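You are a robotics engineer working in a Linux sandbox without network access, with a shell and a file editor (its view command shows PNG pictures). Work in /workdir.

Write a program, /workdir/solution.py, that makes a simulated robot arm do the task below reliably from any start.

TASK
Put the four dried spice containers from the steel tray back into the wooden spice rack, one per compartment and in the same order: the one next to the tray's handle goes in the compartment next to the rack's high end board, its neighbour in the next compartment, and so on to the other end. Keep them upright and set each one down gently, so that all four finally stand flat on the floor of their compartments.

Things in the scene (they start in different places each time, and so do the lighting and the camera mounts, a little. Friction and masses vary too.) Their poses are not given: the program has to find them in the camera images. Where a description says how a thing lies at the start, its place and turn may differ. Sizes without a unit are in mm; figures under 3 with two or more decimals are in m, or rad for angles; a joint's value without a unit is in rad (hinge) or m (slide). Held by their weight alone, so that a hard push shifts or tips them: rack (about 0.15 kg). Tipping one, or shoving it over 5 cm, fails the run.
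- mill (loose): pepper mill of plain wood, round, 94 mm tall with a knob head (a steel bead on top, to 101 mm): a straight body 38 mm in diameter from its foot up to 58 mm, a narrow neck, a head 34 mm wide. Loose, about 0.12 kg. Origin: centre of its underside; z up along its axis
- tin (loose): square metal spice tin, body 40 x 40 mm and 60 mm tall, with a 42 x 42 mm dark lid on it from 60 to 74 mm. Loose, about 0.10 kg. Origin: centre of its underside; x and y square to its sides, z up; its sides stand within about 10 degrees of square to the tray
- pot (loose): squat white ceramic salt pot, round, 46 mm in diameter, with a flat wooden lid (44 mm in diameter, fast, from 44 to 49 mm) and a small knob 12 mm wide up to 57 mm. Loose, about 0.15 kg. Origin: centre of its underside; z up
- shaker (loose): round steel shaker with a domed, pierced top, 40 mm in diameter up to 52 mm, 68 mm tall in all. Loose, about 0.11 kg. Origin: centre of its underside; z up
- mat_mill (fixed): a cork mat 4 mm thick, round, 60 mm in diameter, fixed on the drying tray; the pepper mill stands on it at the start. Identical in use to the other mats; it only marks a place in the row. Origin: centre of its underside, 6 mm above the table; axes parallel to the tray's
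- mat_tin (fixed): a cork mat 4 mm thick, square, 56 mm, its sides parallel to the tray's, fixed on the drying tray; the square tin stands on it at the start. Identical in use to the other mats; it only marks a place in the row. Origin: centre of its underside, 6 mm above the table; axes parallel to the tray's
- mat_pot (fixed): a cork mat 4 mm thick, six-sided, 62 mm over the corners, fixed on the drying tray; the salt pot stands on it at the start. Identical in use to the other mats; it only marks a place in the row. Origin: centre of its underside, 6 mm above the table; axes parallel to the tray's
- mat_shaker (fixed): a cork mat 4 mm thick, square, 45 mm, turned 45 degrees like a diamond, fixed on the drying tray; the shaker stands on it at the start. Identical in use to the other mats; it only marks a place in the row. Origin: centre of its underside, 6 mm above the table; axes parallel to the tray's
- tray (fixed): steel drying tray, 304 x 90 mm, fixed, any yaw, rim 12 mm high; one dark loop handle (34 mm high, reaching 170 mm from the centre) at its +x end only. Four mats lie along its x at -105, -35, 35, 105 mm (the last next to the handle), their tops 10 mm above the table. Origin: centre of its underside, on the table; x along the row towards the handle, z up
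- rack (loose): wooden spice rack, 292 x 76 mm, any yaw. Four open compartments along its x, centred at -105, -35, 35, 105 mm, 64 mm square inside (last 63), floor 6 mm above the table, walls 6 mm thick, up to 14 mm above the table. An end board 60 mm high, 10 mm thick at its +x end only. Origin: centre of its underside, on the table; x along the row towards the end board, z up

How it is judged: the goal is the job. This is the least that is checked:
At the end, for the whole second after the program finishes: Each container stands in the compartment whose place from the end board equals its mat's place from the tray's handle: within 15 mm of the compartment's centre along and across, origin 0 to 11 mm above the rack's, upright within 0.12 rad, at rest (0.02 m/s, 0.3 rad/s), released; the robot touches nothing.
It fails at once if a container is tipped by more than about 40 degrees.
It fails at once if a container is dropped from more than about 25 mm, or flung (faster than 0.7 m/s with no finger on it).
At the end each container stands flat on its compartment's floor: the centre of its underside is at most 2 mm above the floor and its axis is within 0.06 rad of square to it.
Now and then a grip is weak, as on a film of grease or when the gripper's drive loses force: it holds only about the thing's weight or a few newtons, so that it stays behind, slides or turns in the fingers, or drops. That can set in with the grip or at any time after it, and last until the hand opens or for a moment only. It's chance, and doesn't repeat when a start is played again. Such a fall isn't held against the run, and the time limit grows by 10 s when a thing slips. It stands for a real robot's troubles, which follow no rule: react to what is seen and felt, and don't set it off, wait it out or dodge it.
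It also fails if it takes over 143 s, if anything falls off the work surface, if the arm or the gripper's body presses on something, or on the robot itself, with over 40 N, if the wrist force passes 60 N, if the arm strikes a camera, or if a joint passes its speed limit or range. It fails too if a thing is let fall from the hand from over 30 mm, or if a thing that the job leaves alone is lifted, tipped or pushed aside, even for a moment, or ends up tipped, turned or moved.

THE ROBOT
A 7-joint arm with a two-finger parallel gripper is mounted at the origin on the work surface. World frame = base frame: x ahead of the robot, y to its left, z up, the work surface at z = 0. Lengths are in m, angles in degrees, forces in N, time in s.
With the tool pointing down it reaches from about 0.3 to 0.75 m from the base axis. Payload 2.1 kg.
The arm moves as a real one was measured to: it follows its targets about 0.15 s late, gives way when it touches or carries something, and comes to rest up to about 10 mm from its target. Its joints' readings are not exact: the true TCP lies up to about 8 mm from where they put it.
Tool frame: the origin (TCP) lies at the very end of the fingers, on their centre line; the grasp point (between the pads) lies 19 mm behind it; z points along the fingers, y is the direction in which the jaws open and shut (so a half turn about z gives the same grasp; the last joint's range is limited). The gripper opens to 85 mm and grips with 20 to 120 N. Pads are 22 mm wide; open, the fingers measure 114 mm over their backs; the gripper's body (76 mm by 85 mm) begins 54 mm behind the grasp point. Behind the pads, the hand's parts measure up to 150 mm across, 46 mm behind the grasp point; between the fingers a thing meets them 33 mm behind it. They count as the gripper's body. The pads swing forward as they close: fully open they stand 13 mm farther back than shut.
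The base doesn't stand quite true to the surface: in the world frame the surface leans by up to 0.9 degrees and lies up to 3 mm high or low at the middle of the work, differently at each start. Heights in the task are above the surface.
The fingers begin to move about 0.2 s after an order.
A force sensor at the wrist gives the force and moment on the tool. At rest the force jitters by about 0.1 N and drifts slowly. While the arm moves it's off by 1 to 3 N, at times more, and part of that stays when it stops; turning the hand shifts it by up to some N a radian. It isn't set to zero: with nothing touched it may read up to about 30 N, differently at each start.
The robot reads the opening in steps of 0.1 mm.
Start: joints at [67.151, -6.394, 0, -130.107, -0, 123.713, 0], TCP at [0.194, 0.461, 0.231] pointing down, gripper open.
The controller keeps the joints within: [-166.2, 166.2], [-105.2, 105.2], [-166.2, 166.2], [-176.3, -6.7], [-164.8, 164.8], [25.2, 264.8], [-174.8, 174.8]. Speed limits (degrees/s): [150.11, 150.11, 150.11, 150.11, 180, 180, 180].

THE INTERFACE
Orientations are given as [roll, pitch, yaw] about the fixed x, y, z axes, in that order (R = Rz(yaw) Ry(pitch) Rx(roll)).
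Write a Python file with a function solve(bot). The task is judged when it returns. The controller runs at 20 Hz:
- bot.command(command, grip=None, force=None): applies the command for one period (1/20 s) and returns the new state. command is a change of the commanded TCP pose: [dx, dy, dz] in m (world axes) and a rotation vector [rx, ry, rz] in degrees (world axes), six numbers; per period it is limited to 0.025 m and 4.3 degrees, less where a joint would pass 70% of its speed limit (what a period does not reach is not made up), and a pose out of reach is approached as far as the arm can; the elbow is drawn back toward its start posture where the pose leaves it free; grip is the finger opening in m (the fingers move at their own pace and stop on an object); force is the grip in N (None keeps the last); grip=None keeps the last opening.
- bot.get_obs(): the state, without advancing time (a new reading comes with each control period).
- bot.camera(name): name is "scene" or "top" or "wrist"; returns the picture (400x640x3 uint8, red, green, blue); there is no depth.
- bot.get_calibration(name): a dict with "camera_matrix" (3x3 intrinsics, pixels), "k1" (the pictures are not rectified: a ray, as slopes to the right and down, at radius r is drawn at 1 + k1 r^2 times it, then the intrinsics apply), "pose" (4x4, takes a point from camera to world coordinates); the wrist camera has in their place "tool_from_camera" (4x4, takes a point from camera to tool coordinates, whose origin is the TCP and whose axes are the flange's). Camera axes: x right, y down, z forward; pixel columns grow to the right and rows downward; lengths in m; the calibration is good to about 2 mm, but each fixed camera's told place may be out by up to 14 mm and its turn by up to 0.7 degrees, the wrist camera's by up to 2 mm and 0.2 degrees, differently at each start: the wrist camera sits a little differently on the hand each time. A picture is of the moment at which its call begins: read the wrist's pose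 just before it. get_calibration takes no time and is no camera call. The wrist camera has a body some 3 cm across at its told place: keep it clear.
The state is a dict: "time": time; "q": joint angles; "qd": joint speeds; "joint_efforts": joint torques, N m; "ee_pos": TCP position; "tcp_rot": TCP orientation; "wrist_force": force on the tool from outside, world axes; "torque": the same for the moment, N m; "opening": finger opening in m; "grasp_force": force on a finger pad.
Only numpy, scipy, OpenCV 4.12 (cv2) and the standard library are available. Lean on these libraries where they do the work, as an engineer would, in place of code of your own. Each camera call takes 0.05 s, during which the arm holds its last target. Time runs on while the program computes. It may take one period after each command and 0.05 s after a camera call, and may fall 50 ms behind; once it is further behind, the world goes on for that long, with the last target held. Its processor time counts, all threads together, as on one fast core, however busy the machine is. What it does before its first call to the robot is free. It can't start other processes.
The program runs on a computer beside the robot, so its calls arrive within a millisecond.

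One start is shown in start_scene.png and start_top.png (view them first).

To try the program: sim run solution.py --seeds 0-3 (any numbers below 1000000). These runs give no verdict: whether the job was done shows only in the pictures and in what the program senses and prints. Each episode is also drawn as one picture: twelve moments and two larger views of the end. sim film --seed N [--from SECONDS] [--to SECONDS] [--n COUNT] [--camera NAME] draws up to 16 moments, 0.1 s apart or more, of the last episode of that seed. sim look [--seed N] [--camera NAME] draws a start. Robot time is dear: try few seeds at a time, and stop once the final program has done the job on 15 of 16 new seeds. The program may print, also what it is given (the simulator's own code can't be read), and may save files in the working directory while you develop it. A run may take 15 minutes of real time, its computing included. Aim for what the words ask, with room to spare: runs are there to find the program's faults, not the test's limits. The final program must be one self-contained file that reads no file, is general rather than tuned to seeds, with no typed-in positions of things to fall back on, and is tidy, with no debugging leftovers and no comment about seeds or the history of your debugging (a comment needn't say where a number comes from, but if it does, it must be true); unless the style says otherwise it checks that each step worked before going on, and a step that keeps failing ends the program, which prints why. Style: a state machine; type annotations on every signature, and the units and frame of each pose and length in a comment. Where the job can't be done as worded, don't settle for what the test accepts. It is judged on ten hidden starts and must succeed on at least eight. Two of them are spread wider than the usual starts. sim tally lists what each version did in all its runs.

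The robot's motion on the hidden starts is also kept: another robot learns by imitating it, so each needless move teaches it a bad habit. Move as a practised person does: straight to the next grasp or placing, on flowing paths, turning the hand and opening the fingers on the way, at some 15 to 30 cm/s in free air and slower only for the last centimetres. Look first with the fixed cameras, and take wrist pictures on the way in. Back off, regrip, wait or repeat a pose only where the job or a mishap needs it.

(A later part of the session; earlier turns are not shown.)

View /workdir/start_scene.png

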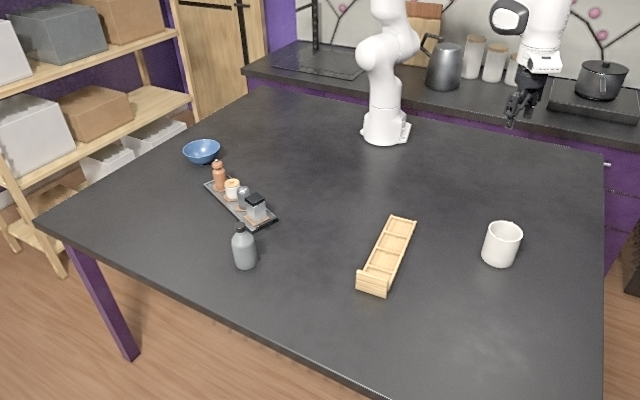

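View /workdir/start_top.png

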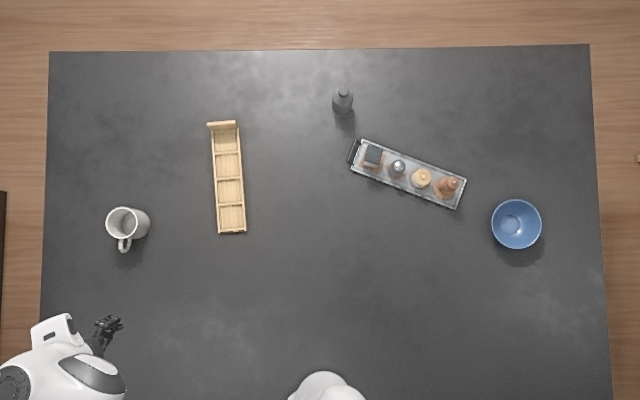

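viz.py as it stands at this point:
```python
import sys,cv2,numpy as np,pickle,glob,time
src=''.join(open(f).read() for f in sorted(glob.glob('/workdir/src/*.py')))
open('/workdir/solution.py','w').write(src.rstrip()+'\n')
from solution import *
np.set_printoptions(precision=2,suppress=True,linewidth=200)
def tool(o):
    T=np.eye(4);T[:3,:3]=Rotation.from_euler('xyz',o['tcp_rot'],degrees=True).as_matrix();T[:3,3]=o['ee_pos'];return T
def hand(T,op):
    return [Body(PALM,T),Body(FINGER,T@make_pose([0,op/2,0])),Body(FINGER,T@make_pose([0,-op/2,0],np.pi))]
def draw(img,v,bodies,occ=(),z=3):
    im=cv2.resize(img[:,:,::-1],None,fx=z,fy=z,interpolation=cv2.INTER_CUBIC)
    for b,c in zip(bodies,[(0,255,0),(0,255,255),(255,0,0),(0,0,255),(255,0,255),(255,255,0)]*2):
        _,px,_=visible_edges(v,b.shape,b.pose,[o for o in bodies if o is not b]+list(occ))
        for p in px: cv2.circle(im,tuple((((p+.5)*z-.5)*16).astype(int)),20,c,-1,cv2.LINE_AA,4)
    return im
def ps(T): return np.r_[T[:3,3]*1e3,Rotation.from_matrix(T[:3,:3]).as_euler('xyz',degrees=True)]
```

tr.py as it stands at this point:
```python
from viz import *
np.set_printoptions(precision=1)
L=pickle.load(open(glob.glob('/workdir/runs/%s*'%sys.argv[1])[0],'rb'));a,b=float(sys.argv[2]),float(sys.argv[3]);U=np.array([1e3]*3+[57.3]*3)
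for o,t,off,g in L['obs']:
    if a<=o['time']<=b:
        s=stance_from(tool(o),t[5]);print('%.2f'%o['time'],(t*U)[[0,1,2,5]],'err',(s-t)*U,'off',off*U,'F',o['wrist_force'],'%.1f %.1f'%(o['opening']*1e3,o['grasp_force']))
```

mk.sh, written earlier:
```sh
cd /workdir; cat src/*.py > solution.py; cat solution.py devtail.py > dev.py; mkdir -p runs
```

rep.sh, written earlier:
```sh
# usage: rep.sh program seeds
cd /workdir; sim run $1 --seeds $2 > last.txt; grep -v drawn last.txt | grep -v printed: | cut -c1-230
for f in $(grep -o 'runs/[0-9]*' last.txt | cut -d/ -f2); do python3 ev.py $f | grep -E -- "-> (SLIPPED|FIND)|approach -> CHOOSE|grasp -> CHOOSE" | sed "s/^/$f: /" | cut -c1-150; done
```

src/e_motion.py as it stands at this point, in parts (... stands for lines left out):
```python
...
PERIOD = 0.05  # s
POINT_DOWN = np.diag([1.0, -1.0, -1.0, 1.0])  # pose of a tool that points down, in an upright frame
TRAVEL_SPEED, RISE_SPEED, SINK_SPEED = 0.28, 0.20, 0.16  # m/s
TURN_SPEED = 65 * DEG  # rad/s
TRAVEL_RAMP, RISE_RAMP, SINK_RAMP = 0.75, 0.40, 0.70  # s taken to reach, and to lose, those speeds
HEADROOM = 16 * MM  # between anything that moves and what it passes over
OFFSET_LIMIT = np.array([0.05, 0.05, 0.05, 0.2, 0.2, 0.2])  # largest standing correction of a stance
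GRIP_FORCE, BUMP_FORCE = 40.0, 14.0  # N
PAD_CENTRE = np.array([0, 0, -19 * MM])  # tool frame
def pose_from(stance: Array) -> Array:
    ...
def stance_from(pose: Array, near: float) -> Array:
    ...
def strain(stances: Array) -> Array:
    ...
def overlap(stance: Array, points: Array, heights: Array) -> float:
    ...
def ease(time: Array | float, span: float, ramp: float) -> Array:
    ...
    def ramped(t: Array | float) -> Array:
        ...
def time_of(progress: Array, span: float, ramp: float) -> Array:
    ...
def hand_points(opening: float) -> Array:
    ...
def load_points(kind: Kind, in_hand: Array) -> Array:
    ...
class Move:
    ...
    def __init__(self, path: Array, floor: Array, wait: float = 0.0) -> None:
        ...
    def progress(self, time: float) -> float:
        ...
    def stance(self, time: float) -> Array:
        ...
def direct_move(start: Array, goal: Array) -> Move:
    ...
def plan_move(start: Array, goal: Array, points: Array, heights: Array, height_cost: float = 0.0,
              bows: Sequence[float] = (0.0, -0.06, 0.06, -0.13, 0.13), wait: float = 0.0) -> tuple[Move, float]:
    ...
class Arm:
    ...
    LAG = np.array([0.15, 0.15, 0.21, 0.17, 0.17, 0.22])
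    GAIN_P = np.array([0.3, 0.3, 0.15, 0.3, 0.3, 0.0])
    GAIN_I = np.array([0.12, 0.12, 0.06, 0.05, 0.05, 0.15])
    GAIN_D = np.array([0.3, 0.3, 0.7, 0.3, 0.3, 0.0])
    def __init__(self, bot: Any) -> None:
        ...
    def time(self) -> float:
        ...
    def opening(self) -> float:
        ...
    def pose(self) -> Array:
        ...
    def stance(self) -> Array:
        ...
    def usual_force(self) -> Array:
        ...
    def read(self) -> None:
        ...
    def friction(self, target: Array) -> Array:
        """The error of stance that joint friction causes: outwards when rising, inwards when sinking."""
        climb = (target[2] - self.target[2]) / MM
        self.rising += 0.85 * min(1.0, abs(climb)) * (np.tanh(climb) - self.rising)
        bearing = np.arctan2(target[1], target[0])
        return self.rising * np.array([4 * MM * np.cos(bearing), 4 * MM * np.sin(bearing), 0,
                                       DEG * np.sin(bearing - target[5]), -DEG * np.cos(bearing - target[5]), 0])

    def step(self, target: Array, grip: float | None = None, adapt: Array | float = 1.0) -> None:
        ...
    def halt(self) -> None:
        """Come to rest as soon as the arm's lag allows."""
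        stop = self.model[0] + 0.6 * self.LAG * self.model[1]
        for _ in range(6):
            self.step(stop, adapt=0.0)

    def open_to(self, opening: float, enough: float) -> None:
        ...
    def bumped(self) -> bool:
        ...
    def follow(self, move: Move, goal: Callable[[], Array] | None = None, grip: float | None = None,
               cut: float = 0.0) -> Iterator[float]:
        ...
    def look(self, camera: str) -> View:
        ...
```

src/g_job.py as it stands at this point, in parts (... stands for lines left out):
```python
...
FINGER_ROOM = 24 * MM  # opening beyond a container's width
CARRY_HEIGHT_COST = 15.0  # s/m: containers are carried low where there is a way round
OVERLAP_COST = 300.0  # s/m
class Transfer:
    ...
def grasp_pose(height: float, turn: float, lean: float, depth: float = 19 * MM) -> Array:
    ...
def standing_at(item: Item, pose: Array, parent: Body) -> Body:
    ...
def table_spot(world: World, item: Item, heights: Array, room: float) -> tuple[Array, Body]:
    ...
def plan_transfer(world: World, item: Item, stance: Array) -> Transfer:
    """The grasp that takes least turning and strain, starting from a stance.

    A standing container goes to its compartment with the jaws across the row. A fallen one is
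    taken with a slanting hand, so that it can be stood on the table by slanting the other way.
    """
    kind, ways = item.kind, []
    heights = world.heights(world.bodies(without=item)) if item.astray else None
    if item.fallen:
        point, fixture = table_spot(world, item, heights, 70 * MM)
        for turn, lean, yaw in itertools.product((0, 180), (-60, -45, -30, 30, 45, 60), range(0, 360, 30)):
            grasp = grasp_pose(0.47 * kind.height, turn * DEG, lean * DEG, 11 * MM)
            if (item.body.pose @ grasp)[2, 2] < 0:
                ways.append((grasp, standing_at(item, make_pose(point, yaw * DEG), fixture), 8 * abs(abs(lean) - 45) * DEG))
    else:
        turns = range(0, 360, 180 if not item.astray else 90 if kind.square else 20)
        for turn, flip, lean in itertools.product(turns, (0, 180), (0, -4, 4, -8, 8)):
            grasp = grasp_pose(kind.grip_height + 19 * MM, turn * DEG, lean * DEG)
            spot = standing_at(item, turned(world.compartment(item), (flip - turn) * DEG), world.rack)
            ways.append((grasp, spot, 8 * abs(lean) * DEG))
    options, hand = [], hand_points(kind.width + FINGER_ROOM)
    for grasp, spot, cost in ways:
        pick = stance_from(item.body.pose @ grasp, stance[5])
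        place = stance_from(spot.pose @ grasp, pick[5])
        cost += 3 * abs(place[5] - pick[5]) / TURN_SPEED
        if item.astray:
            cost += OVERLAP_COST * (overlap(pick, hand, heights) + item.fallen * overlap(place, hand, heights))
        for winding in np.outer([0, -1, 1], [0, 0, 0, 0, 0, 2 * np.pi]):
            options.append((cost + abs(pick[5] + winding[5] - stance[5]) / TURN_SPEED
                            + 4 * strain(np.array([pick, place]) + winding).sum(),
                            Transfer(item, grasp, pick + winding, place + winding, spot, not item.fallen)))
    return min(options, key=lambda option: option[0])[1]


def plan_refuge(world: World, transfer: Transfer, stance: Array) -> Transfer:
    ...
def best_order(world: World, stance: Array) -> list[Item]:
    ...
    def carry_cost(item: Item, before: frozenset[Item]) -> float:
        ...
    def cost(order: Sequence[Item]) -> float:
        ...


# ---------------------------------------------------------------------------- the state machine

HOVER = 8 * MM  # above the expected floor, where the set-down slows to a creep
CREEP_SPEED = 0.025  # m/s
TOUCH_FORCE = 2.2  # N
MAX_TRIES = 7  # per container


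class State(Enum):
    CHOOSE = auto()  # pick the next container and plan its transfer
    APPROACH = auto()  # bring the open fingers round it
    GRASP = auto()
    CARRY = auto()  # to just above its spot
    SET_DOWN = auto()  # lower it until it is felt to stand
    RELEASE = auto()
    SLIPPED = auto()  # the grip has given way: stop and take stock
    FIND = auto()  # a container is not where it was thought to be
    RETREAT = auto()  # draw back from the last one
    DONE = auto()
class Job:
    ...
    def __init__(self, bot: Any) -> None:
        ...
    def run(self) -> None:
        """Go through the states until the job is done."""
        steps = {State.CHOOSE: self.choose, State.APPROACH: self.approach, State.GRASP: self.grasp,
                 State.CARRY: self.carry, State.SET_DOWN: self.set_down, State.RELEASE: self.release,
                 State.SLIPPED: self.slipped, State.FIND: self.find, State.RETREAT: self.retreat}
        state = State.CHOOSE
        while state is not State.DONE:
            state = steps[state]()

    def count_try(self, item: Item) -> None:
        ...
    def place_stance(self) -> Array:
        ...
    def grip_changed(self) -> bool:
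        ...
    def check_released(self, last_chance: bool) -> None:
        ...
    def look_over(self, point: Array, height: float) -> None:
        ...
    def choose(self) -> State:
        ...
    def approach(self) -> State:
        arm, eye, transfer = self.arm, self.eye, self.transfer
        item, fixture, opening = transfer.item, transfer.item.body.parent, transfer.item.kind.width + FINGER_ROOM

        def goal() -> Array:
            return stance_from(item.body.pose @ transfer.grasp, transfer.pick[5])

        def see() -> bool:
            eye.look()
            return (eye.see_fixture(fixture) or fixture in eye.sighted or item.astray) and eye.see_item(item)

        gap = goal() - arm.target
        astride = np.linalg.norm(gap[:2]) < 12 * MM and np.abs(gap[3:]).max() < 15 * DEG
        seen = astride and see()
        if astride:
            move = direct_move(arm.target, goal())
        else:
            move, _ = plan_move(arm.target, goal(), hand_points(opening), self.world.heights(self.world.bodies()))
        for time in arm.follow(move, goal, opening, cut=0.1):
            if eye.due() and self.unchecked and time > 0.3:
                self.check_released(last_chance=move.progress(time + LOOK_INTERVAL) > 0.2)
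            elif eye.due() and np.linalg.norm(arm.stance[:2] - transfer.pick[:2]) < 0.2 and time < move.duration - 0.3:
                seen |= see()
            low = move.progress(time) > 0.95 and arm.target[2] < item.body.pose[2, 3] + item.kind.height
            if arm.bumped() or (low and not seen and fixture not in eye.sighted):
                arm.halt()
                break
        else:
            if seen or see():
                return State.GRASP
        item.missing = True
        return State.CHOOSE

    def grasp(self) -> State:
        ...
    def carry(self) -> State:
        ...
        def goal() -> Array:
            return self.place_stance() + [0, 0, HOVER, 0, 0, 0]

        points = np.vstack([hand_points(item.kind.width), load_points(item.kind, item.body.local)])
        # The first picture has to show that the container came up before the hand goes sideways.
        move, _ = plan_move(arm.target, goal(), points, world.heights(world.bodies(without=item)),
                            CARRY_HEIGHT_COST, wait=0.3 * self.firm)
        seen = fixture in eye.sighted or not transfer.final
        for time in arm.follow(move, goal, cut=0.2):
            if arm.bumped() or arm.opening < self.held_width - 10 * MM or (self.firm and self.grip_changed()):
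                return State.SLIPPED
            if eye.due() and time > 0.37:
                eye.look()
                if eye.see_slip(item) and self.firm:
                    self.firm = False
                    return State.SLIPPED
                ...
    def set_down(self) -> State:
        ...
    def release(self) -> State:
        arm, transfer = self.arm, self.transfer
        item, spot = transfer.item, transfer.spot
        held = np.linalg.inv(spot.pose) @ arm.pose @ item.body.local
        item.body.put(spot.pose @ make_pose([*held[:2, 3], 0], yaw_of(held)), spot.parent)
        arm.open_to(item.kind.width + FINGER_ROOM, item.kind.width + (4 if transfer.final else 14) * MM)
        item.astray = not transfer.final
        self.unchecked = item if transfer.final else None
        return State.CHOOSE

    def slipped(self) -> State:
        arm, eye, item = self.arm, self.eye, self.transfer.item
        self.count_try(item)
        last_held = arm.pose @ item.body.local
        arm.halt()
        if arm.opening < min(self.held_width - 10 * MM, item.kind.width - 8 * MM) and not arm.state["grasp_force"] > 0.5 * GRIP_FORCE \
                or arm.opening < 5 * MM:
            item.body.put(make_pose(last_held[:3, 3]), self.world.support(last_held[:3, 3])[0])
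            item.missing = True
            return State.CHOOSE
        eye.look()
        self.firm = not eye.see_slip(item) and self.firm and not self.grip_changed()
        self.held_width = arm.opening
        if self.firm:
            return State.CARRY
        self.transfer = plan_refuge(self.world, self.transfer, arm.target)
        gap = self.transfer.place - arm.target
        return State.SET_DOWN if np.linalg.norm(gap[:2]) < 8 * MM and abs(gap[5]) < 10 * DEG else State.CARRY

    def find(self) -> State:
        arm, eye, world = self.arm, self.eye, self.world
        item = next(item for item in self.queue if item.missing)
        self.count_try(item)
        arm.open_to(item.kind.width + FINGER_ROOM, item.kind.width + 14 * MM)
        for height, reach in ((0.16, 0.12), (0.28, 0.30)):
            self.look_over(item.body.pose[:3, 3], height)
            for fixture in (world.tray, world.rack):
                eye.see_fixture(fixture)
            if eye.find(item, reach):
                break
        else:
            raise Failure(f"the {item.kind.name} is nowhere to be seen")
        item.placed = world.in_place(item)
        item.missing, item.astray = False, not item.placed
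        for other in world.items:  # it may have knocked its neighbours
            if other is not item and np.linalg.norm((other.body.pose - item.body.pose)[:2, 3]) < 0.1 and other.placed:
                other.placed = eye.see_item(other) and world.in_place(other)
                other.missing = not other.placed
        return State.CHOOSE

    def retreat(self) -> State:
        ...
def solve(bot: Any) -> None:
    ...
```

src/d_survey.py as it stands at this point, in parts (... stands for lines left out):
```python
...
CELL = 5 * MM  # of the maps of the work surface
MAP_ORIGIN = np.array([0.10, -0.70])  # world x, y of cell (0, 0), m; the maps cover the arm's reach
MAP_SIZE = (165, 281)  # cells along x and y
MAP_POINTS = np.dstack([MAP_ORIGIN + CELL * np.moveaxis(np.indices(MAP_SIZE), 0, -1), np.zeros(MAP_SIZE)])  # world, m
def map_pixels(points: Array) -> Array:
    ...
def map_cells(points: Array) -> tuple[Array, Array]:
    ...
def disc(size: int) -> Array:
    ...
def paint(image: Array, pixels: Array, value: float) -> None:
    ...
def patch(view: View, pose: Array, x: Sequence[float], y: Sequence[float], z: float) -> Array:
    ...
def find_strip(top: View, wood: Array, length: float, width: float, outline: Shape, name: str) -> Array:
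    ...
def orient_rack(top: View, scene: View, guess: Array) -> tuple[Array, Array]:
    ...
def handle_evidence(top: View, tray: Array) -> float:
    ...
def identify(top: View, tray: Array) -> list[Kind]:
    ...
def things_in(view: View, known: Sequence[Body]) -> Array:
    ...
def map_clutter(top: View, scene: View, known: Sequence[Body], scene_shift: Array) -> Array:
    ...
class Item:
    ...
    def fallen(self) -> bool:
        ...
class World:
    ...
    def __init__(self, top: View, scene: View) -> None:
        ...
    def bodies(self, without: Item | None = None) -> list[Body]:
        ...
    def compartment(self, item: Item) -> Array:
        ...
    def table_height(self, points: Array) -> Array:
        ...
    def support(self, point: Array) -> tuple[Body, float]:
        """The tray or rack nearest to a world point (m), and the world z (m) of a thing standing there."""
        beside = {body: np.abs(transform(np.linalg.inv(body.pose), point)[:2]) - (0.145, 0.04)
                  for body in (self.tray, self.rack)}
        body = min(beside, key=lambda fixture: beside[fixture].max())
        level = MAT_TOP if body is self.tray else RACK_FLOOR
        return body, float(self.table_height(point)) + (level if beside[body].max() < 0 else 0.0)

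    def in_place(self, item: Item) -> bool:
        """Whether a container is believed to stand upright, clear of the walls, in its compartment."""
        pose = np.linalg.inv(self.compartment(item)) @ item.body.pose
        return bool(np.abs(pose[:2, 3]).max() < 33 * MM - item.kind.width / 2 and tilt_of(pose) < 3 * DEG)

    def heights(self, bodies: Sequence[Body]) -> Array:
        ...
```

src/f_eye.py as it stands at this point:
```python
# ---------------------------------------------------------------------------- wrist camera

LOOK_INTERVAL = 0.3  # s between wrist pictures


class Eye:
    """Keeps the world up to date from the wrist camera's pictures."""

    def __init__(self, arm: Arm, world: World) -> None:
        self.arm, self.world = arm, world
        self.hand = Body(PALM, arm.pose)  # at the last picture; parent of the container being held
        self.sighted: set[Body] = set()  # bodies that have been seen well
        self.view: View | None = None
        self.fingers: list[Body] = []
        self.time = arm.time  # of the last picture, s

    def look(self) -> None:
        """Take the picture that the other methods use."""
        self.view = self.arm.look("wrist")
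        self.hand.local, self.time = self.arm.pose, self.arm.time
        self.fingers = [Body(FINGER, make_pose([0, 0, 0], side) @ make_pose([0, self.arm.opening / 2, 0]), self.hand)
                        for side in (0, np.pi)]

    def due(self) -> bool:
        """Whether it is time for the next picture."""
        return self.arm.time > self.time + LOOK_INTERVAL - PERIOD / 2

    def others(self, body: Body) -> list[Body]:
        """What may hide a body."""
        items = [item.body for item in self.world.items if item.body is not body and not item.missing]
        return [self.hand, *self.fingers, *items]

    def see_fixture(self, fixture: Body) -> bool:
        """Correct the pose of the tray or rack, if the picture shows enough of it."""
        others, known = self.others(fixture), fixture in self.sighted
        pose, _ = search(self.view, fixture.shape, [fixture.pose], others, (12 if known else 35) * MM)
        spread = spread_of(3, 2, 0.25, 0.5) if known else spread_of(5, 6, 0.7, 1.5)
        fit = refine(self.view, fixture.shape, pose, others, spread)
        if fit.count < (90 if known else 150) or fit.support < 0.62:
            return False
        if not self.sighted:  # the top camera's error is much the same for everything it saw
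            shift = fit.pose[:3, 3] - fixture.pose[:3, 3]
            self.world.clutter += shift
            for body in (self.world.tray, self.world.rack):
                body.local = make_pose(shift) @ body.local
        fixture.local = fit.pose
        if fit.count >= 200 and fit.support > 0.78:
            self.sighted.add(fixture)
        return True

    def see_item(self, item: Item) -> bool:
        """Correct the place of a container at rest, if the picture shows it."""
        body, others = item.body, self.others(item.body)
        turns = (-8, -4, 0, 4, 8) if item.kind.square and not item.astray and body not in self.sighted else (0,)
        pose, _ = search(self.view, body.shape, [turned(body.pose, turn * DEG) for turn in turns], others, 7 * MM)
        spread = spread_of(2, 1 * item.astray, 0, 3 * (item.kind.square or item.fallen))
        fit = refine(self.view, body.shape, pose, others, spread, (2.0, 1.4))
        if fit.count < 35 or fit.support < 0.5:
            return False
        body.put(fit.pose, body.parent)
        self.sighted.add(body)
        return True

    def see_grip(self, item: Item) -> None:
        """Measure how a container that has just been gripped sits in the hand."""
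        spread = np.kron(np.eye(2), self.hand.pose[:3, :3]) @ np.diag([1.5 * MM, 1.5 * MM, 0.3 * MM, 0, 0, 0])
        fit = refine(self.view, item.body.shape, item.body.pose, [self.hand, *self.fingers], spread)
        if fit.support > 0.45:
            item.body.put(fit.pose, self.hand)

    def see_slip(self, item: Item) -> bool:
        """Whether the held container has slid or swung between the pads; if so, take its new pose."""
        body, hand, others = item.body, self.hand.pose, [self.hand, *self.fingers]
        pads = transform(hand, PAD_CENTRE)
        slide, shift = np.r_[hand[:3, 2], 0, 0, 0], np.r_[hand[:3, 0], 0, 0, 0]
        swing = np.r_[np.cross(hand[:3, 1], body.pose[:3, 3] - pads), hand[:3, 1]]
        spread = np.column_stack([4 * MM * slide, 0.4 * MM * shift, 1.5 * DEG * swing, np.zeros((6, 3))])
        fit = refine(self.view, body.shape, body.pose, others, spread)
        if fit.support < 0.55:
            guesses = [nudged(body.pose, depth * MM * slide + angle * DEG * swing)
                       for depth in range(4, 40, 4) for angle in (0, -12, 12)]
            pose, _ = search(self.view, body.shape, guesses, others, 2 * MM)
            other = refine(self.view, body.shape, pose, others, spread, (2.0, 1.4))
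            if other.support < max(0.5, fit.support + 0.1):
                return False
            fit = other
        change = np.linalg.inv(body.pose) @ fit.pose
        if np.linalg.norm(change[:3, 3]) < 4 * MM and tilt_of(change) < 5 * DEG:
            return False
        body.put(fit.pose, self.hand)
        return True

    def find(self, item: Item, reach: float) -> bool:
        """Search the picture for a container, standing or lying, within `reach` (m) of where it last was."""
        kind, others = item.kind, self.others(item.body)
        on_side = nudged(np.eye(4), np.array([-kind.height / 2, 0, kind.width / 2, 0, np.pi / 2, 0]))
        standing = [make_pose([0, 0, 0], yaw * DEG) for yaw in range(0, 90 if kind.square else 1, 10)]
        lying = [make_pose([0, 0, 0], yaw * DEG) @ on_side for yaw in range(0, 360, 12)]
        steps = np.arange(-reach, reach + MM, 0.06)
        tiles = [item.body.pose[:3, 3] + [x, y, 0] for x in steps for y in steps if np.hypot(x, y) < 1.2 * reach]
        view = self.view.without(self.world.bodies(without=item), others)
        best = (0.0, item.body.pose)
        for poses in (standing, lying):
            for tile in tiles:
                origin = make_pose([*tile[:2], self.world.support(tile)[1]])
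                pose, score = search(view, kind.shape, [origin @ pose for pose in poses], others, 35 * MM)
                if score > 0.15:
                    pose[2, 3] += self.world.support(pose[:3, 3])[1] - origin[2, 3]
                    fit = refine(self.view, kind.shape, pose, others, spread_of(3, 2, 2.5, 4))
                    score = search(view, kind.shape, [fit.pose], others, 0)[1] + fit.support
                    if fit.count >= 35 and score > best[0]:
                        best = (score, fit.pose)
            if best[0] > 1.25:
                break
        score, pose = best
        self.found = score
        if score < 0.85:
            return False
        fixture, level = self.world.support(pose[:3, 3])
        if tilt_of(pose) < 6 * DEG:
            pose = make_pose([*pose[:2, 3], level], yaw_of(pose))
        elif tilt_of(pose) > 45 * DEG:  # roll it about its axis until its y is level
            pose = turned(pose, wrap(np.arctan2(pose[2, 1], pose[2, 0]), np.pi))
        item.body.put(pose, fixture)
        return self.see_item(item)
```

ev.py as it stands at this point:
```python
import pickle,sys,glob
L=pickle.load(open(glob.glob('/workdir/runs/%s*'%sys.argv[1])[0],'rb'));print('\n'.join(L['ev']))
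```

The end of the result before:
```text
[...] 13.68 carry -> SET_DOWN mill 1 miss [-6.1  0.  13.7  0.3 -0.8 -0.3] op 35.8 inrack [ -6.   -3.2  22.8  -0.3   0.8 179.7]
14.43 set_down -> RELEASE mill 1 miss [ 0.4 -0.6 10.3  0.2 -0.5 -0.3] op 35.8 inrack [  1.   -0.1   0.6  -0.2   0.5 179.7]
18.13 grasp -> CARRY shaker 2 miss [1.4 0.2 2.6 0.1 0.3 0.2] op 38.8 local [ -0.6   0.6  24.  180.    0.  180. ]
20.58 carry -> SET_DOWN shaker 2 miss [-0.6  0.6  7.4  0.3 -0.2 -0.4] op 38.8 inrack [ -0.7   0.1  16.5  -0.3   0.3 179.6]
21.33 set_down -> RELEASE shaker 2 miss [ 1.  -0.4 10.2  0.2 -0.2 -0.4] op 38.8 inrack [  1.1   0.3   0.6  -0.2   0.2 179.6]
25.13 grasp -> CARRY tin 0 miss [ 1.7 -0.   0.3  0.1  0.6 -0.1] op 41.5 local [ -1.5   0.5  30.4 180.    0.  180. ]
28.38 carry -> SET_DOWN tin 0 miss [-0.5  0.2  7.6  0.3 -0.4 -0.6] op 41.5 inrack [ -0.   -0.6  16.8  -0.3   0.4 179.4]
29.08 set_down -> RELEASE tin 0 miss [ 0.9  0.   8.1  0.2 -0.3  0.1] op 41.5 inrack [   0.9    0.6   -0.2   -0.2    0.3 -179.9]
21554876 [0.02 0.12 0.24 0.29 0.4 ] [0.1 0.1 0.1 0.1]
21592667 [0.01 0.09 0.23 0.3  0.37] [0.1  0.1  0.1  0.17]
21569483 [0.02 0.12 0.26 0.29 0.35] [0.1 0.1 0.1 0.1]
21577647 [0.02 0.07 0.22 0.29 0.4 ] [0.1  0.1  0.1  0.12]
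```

```bash
cd /workdir; python3 - <<'E'
s=open('/workdir/src/e_motion.py').read()
s=s.replace("0.6 * self.LAG * self.model[1]","0.9 * self.LAG * self.model[1]").replace("4 * MM * np.sin(bearing), 0,","4 * MM * np.sin(bearing), -1.5 * MM,")
open('/workdir/src/e_motion.py','w').write(s)
s=open('/workdir/src/g_job.py').read()
s=s.replace("cost += 3 * abs(place[5] - pick[5]) / TURN_SPEED","cost += (0.5 if item.astray else 3) * abs(place[5] - pick[5]) / TURN_SPEED  # in a row, the same turn comes again")
s=s.replace('''        seen = astride and see()
        if astride:
''','''        seen = astride and see()
        if seen and np.abs((goal() - arm.stance)[:3]).max() < 3 * MM:
            return State.GRASP
        if astride:
''')
s=s.replace("item.astray = not transfer.final\n","item.astray = not self.world.in_row(item)\n").replace("item.missing, item.astray = False, not item.placed","item.missing, item.astray = False, not world.in_row(item)")
a=s.index("    def slipped(");b=s.index("    def find(")
s=s[:a]+'''    def slipped(self) -> State:
        arm, eye, item = self.arm, self.eye, self.transfer.item
        self.count_try(item)
        last_held, weakened = arm.pose @ item.body.local, arm.state["grasp_force"] < 0.5 * GRIP_FORCE
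        arm.halt()
        gripping = arm.state["grasp_force"] > 0.5 * GRIP_FORCE
        if arm.opening < (5 * MM if gripping else item.kind.width - 12 * MM):
            item.body.put(make_pose(last_held[:3, 3]), self.world.support(last_held[:3, 3])[0])
            item.missing = True
            return State.CHOOSE
        eye.look()
        eye.see_slip(item)
        moved = self.transfer.grasp @ item.body.local
        # A loss of force that has passed, with the container still well in the fingers, needs no new grip.
        self.firm = (self.firm and weakened and not self.grip_changed()
                     and np.linalg.norm(moved[:3, 3]) < 9 * MM and tilt_of(moved) < 8 * DEG)
        self.held_width = arm.opening
        if self.firm:
            return State.CARRY
        self.transfer = plan_refuge(self.world, self.transfer, arm.stance)
        gap = self.transfer.place - arm.stance
        if np.linalg.norm(gap[:2]) > 8 * MM or np.abs(gap[3:]).max() > 10 * DEG:
            return State.CARRY
        return State.SET_DOWN if gap[2] < -3 * MM else State.RELEASE

'''+s[b:]
s=s.replace('''                    self.firm = False
                    return State.SLIPPED''','''                    return State.SLIPPED''')
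open('/workdir/src/g_job.py','w').write(s)
s=open('/workdir/src/d_survey.py').read()
s=s.replace("    def in_place(",'''    def in_row(self, item: Item) -> bool:
        """Whether a container stands on a mat or in a compartment, turned about square to the row."""
        pose = item.body.local
        return bool(np.abs(pose[0, 3] - ROW).min() < 12 * MM and abs(pose[1, 3]) < 12 * MM
                    and tilt_of(pose) < 3 * DEG and abs(wrap(yaw_of(pose), np.pi)) < 16 * DEG)

    def in_place(''')
open('/workdir/src/d_survey.py','w').write(s)
E
cat > fault.py <<'E'

# dev fault: loosen the fingers part-way through chosen carries
_F=dict(n=set(),until=-1)
def _fault(j,g,f):
    t=j.transfer
    if t and t.item.body.parent is j.eye.hand and t.final and t.item.kind.name in FAULTS and t.item.kind.name not in _F['n']:
        share,extra,dur=FAULTS[t.item.kind.name]
        if np.linalg.norm(j.arm.target[:2]-t.pick[:2])>share*np.linalg.norm(t.place[:2]-t.pick[:2]):
            _F['n'].add(t.item.kind.name);_F['until']=j.arm.time+dur;_F['w']=t.item.kind.width+extra;_ev('FAULT')
    if j.arm.time<_F['until']:return _F['w'],f
    if _F['until']>0:_F['until']=-1;return 0.0,f
    return g,f
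E
mkf(){ sh mk.sh; (cat dev.py fault.py; echo "FAULTS=$1") > devf.py; }; mkf "dict(mill=(.4,.003,.3),pot=(.4,.003,.3),tin=(.4,.003,.3),shaker=(.4,.003,.3))"; sh rep.sh devf.py 6; python3 ev.py $(grep -o 'runs/[0-9]*' last.txt | cut -d/ -f2) | grep -vE "see_fixture|see_slip .* False|see_item .* True" | cut -c1-170; grep drawn last.txt
```

```text
seed 6: ran (12.17 s, 0.42 s of it while the program computed)
  peaks (forces smoothed over 0.04 s; joint_speed as a share of its limit): {'wrist_N': 5.53, 'joint_speed': 0.46}
    Stopped: the shaker is not in its compartment after 7 tries.
    [('mill', 0, False, [-254.9, 123.6]), ('tin', 0, False, [-257.6, 143.0]), ('shaker', 8, False, [-94.8, 41.9]), ('pot', 0, False, [-263.1, 181.9])] t=10.9
    /workdir/runs/21693777.pkl
1 run
21693777: 4.32 carry -> SLIPPED shaker 2 miss [ 3.2  2.3 -5.7 -0.1 -0.7  0.3] op 39.6 inrack [-256.3  165.7    2.1    0.5    0.5   15.7]
21693777: 6.67 carry -> SLIPPED shaker 2 miss [ -0.3  -0.  -11.6   0.1  -0.3  -0. ] op 39.2 inrack [-259.2  164.1    0.9    0.4    0.1   16. ]
21693777: 10.17 carry -> SLIPPED shaker 2 miss [-8.2 32.3  0.1  1.2  0.   2.9] op 43.0 inrack [-124.7   56.7   44.3   -0.7   -0.1    9.8]
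21693777: 10.57 carry -> SLIPPED shaker 2 miss [-6.4 -2.1  4.2  0.5  0.3  1.4] op 14.8 inrack [-94.8  41.9  48.3   0.   -0.3   8.6]
21693777: 10.87 choose -> FIND shaker 2 miss [-6.1 -2.5  4.2  0.4  0.2  1.5] op 0.0 local [-59.8  41.9  54.3   0.2  -0.2  61.9]
0.05 choose -> APPROACH shaker 2 miss [-0. -0. -0.  0.  0. -0.] op 85.4 local [35.  0. 10.  0.  0.  0.]
2.27     see_item shaker False 0.00 0 [35.  0. 10.  0.  0. -0.] 3ms 
2.87     see_item shaker False 0.81 31 [38.6 -0.5 10.   0.   0.  -0. ] 7ms 
3.67 approach -> GRASP shaker 2 miss [3.  0.6 4.2 0.5 0.  0.2] op 64.0 local [38.3 -0.6 10.   0.   0.  -0. ]
4.07     see_grip shaker None 0.67 33 [  0.9  -1.4  22.7 180.    0.  180. ] 5ms 
4.07 grasp -> CARRY shaker 2 miss [ 3.3  2.6  1.6 -0.1 -0.6  0. ] op 39.0 local [  0.9  -1.4  22.7 180.    0.  180. ]
4.32 carry -> SLIPPED shaker 2 miss [ 3.2  2.3 -5.7 -0.1 -0.7  0.3] op 39.6 inrack [-256.3  165.7    2.1    0.5    0.5   15.7]
4.62 slipped -> RELEASE shaker 2 miss [ 4.1  1.8 -0.8 -0.2 -0.6  0.7] op 39.5 local [  0.9  -1.4  22.7 180.    0.  180. ]
5.02 release -> CHOOSE shaker 2 miss [ 3.7  2.  -1.  -0.3 -0.6  0.8] op 60.1 local [38.9  2.2 10.   0.   0.   0.7]
5.02 choose -> APPROACH shaker 2 miss [ 3.7  2.  -1.  -0.3 -0.6  0.8] op 60.1 local [38.9  2.2 10.   0.   0.   0.7]
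5.97 approach -> GRASP shaker 2 miss [-0.6  0.2  1.3  0.  -0.5 -0.1] op 64.0 local [35.9  1.9 10.   0.   0.   0.7]
6.37     see_grip shaker None 0.76 33 [  0.3  -1.   22.2 180.    0.  180. ] 7ms 
6.37 grasp -> CARRY shaker 2 miss [-0.2  0.   1.2  0.  -0.3 -0. ] op 38.8 local [  0.3  -1.   22.2 180.    0.  180. ]
6.67 carry -> SLIPPED shaker 2 miss [ -0.3  -0.  -11.6   0.1  -0.3  -0. ] op 39.2 inrack [-259.2  164.1    0.9    0.4    0.1   16. ]
6.97     see_slip shaker True 0.80 40 [ -0.3  -1.5  30.5 180.    0.1 180. ] 39ms 
6.97 slipped -> RELEASE shaker 2 miss [ 3.   0.5  0.7 -0.6  0.1 -0. ] op 39.4 local [ -0.3  -1.5  30.5 180.    0.1 180. ]
7.37 release -> CHOOSE shaker 2 miss [ 1.8  0.4  0.  -0.4  0.1  0. ] op 60.0 local [38.   3.3 10.   0.   0.   0.7]
7.37 choose -> APPROACH shaker 2 miss [ 1.8  0.4  0.  -0.4  0.1  0. ] op 60.0 local [38.   3.3 10.   0.   0.   0.7]
8.32 approach -> GRASP shaker 2 miss [-3.8 -0.3  5.9  0.1 -0.2  0. ] op 64.0 local [37.6  3.  10.  -0.   0.   0.7]
8.72     see_grip shaker None 0.80 35 [  -2.    -1.3   25.3 -180.     0.  -180. ] 3ms 
8.72 grasp -> CARRY shaker 2 miss [-3.  -0.3  4.2 -0.  -0.1  0. ] op 38.7 local [  -2.    -1.3   25.3 -180.     0.  -180. ]
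9.87 FAULT
10.17 carry -> SLIPPED shaker 2 miss [-8.2 32.3  0.1  1.2  0.   2.9] op 43.0 inrack [-124.7   56.7   44.3   -0.7   -0.1    9.8]
10.47 slipped -> CARRY shaker 2 miss [-7.2 -8.   5.   0.6  0.4  0.8] op 29.7 local [  -2.    -1.3   25.3 -180.     0.  -180. ]
10.57 carry -> SLIPPED shaker 2 miss [-6.4 -2.1  4.2  0.5  0.3  1.4] op 14.8 inrack [-94.8  41.9  48.3   0.   -0.3   8.6]
10.87 slipped -> CHOOSE shaker 2 miss [-6.1 -2.5  4.2  0.4  0.2  1.5] op 0.0 local [-59.8  41.9  54.3   0.2  -0.2  61.9]
10.87 choose -> FIND shaker 2 miss [-6.1 -2.5  4.2  0.4  0.2  1.5] op 0.0 local [-59.8  41.9  54.3   0.2  -0.2  61.9]
seed 6 drawn, picture: /workdir/pics/film_14_6.png
```

```bash
cd /workdir; python3 - <<'E'
s=open('/workdir/src/g_job.py').read()
s=s.replace('''        self.count_try(item)
        last_held''','''        last_held''').replace("else item.kind.width - 12 * MM","else item.kind.width - 6 * MM")
s=s.replace("MAX_TRIES = 7  # per container","MAX_TRIES = 10  # picks and searches per container\nTIME_LIMIT = 143.0  # s")
s=s.replace('''            state = steps[state]()
''','''            if self.arm.time > TIME_LIMIT:
                raise Failure(f"time ran out in state {state.name}")
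            state = steps[state]()
''')
open('/workdir/src/g_job.py','w').write(s)
E
sed -i 's/if fit.count < 35 or fit.support < 0.5/if fit.count < 30 or fit.support < 0.5/' src/f_eye.py
cat > rf.sh <<'E'
cd /workdir; sh mk.sh; (cat dev.py fault.py; echo "FAULTS=$1") > devf.py; sh rep.sh devf.py $2 | grep -v '^[0-9]*: '
for f in $(grep -o 'runs/[0-9]*' last.txt | cut -d/ -f2); do echo == $f; python3 ev.py $f | grep -vE "see_fixture|see_slip .* False|see_item .* True|see_grip|> (APPROACH|GRASP|SET_DOWN)|release ->" | cut -c1-150; done; grep drawn last.txt
E
sh rf.sh "dict(mill=(.4,.003,.15),pot=(.4,.003,.15),tin=(.4,.003,.15),shaker=(.4,.003,.15))" 6
```

```text
seed 6: ran (34.16 s, 3.86 s of it while the program computed)
  peaks (forces smoothed over 0.04 s; joint_speed as a share of its limit): {'wrist_N': 11.72, 'joint_speed': 0.82}
    Stopped: the hand ran into something while drawing back.
    [('mill', 0, False, [-249.6, 136.4]), ('tin', 0, False, [-251.9, 154.5]), ('shaker', 10, False, [-27.9, -9.9]), ('pot', 0, False, [-256.7, 190.7])] t=32.9
    /workdir/runs/21766486.pkl
1 run
== 21766486
2.24     see_item shaker False 0.00 1 [35.  0. 10. -0.  0. -0.] 4ms 
4.04 grasp -> CARRY shaker 2 miss [ 3.6  2.5  1.6 -0.1 -0.6  0. ] op 39.0 local [  1.1  -1.4  22.7 180.    0.  180. ]
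5.19 FAULT
5.49 carry -> SLIPPED shaker 2 miss [-9.5 33.5  1.4  0.6 -0.5  2.3] op 43.0 inrack [-126.    54.2   50.2   -0.2    0.5    8.9]
5.79 slipped -> CHOOSE shaker 2 miss [-7.4 -6.6  6.5  0.  -0.   0.6] op 7.2 local [-91.   54.2  56.2   0.2  -0.2  61.8]
5.79 choose -> FIND shaker 2 miss [-7.4 -6.6  6.5  0.  -0.   0.6] op 7.2 local [-91.   54.2  56.2   0.2  -0.2  61.8]
7.99     find shaker True 0.64 72 [-66.7  -8.2  24.5 174.9  86.3 175. ] 1307ms 0.93
7.99 find -> CHOOSE shaker 2 miss [-4.3  0.3 -0.3  0.3 -0.6 -0.1] op 64.0 local [-66.7  -8.2  24.5 174.9  86.3 175. ]
10.05     see_item shaker False 0.45 58 [-65.1 -14.1  24.3 175.1  86.3 174. ] 8ms 
10.35     see_item shaker False 0.41 54 [-58.7 -11.9  24.3 175.1  86.3 173.8] 11ms 
11.45 grasp -> CHOOSE shaker 2 miss [-0.6  1.8  8.6 -1.1 -1.   2.2] op 0.0 local [-58.4  -9.8  24.4 175.   86.3 174.5]
11.45 choose -> FIND shaker 2 miss [-0.6  1.8  8.6 -1.1 -1.   2.2] op 0.0 local [-58.4  -9.8  24.4 175.   86.3 174.5]
14.35     find shaker True 0.76 58 [-63.3 -11.6  26.7 148.   88.9 147.6] 1743ms 0.99
14.35 find -> CHOOSE shaker 2 miss [-4.9 -1.6 -2.1  0.1  0.3 -0.2] op 64.0 local [-63.3 -11.6  26.7 148.   88.9 147.6]
16.48     see_item shaker False 0.42 62 [-62.7 -16.9  25.8 148.1  88.9 147.6] 7ms 
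16.77     see_item shaker False 0.41 58 [-62.4 -16.   25.8 148.   88.9 147.6] 7ms 
18.07 grasp -> CHOOSE shaker 2 miss [ 3.9  1.6  4.9 -0.7 -0.1  0.6] op 0.0 local [-64.4 -17.2  25.9 148.3  88.9 147.5]
18.07 choose -> FIND shaker 2 miss [ 3.9  1.6  4.9 -0.7 -0.1  0.6] op 0.0 local [-64.4 -17.2  25.9 148.3  88.9 147.5]
20.93     find shaker True 0.94 36 [ 2.8  8.8 26.1 62.6 89.1 63.6] 1339ms 1.09
20.93 find -> CHOOSE shaker 2 miss [-4.7 -1.3 -1.6  0.   0.2 -0.2] op 64.0 local [ 2.8  8.8 26.1 62.6 89.1 63.6]
22.98     see_item shaker False 0.34 58 [ 8.4 15.3 25.8 63.2 89.2 63.1] 8ms 
24.18 grasp -> CHOOSE shaker 2 miss [ 0.8 -0.7  3.9  0.5  1.3  0.1] op 0.0 local [ 6.6  9.5 25.4 62.7 89.2 63.5]
24.18 choose -> FIND shaker 2 miss [ 0.8 -0.7  3.9  0.5  1.3  0.1] op 0.0 local [ 6.6  9.5 25.4 62.7 89.2 63.5]
26.83     find shaker True 0.83 59 [  6.8 -11.3  25.9 143.1  88.8 143.3] 1467ms 1.02
26.83 find -> CHOOSE shaker 2 miss [-8.4  0.4 -0.1 -0.5 -0.3 -0.3] op 64.0 local [  6.8 -11.3  25.9 143.1  88.8 143.3]
30.26 grasp -> CHOOSE shaker 2 miss [ 2.9  1.6  7.4 -0.3  1.2  0.7] op 0.0 local [  7.1  -9.9  24.9 143.2  88.8 143.2]
30.26 choose -> FIND shaker 2 miss [ 2.9  1.6  7.4 -0.3  1.2  0.7] op 0.0 local [  7.1  -9.9  24.9 143.2  88.8 143.2]
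seed 6 drawn, picture: /workdir/pics/film_15_6.png
```

```bash
cd /workdir; cat > pv.py <<'E'
from viz import *
L=pickle.load(open(glob.glob('/workdir/runs/%s*'%sys.argv[1])[0],'rb'));ims=[]
for t in map(float,sys.argv[2:]):
    p=min(L['pics'],key=lambda p:abs(p[1]['time']-t));im=p[2][:,:,::-1].copy();cv2.putText(im,'%.2f'%p[1]['time'],(5,20),0,.7,(0,255,0));ims.append(im)
while len(ims)%3:ims.append(0*ims[0])
cv2.imwrite('m.png',np.vstack([np.hstack(ims[i:i+3]) for i in range(0,len(ims),3)]))
E
python3 pv.py 21766486 7.99 10.05 10.35 14.35 20.93 26.83
```

View /workdir/m.png

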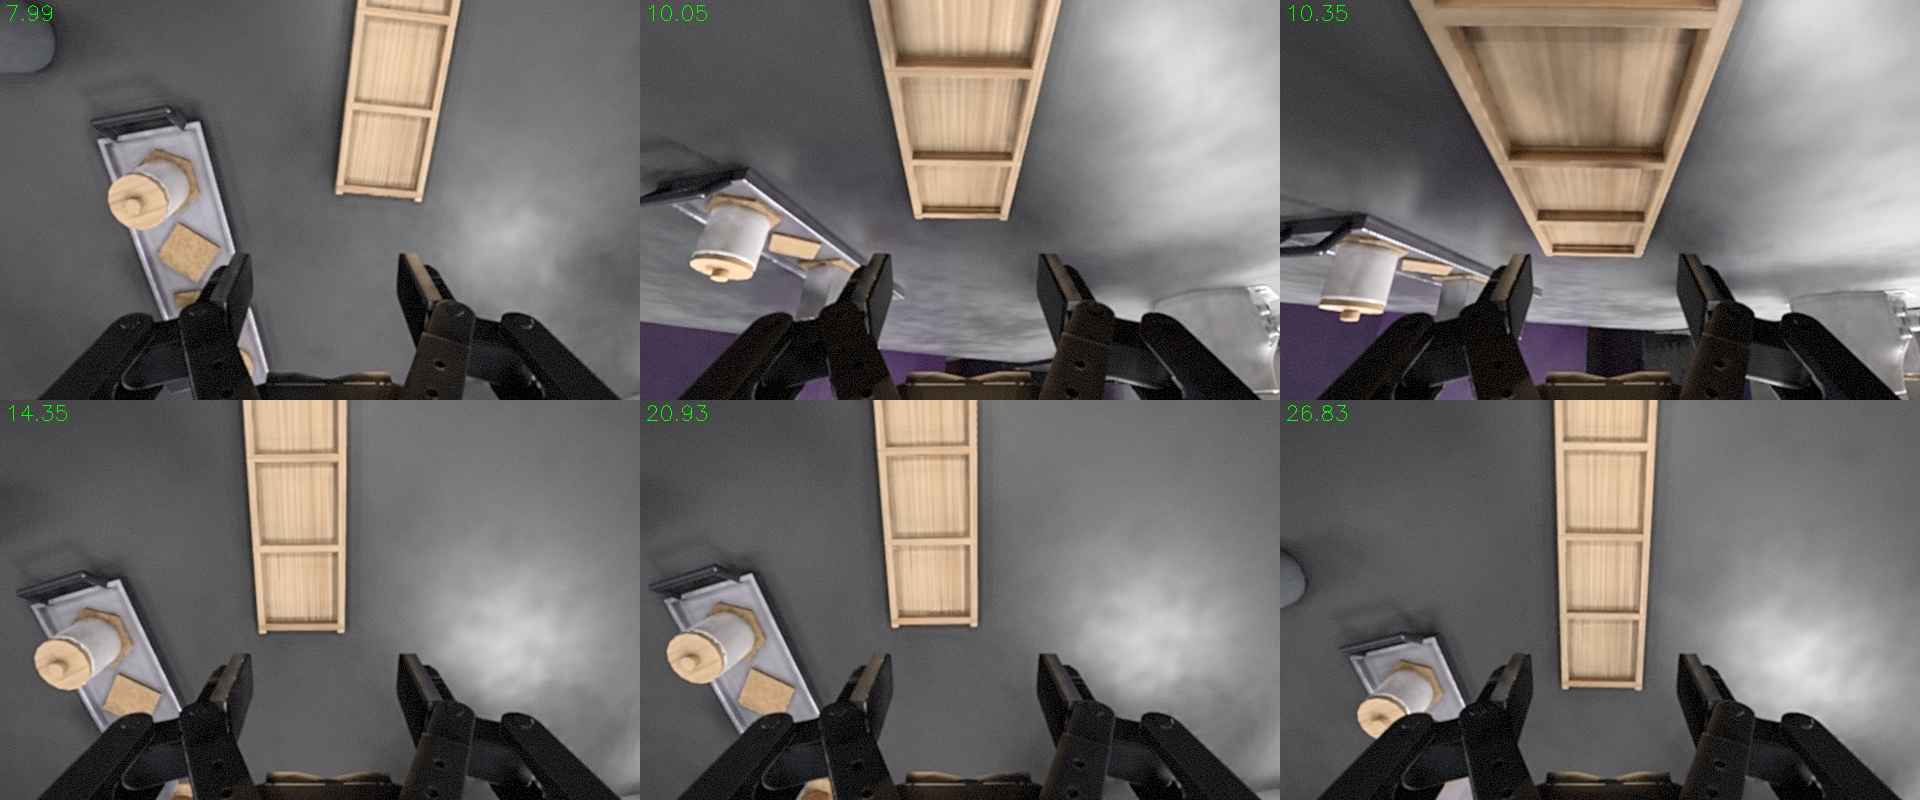

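```bash
cd /workdir; sim film --seed 6 --from 5.3 --to 8.3 --n 16 --camera scene; python3 tr.py 21766486 5.1 6 | sed 's/off \[[^]]*\]//'
```

View /workdir/pics/part_1_6.png

```text
picture: /workdir/pics/part_1_6.png
5.19 [572.1 -28.2  84.3 129.4] err [ 3.2 34.6 -1.5  1.  -1.1  0.7]  F [-5.4  8.1 -0.1] 39.0 40.5
5.24 [571.4 -42.2  84.3 128.7] err [ 1.4 35.1 -0.4  0.9 -1.1  0.9]  F [-5.7  8.9 -0.1] 39.0 40.5
5.29 [571.2 -56.1  84.3 128. ] err [-0.8 36.3  0.2  0.9 -1.   1.2]  F [-5.1 10.5  0.4] 39.0 40.5
5.34 [571.4 -70.1  84.3 127.2] err [-3.2 36.5  0.5  0.8 -1.   1.4]  F [-4.4 10.3 -1.3] 39.0 40.5
5.39 [572.1 -84.   84.3 126.4] err [-5.5 35.7  0.4  0.8 -0.9  1.7]  F [-4.9  9.4 -0. ] 39.0 40.5
5.49 [ 574.4 -111.9   84.3  124.8] err [-9.5 33.5  1.4  0.6 -0.5  2.3]  F [-4.4  6.9  1.9] 43.0 0.0
5.54 [ 573.3 -110.9   84.2  125.1] err [-9.2 20.3  2.3  0.5 -0.4  1.6]  F [-5.1  8.6  2.4] 43.0 0.0
5.59 [ 573.3 -110.9   84.2  125.1] err [-9.1  9.5  3.7  0.4 -0.3  1.1]  F [-4.9  8.7  1.6] 37.1 0.0
5.64 [ 573.3 -110.9   84.2  125.1] err [-8.6  0.2  5.3  0.2 -0.1  0.7]  F [-5.2  8.4  1.7] 29.7 0.0
5.69 [ 573.3 -110.9   84.2  125.1] err [-8.1 -5.9  6.5  0.1  0.   0.5]  F [-5.8  7.8  2.2] 22.2 0.0
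5.74 [ 573.3 -110.9   84.2  125.1] err [-7.7 -8.   6.9  0.1  0.1  0.4]  F [-5.5  7.6  1.7] 14.8 0.0
5.79 [ 573.3 -110.9   84.2  125.1] err [-7.4 -6.6  6.5  0.  -0.   0.6]  F [-5.8  8.2  1.6] 7.2 0.0
5.84 [ 573.3 -110.9   89.7  125.1] err [-7.  -3.   0.2  0.  -0.1  0.9]  F [-5.5  9.4  1. ] 0.7 0.0
5.89 [ 573.3 -110.9   89.7  125.1] err [-6.5  0.4 -0.5  0.  -0.2  1.2]  F [-4.8 10.1  0.2] 0.0 0.0
5.94 [ 573.3 -110.9   89.7  125.1] err [-5.6  2.5 -0.2 -0.1 -0.2  1.4]  F [-5.6 11.   1. ] 0.0 0.0
5.99 [ 573.3 -110.9   89.7  125.1] err [-4.1  2.5  1.  -0.2 -0.1  1.4]  F [-5.2 11.   1.2] 0.0 0.0
```

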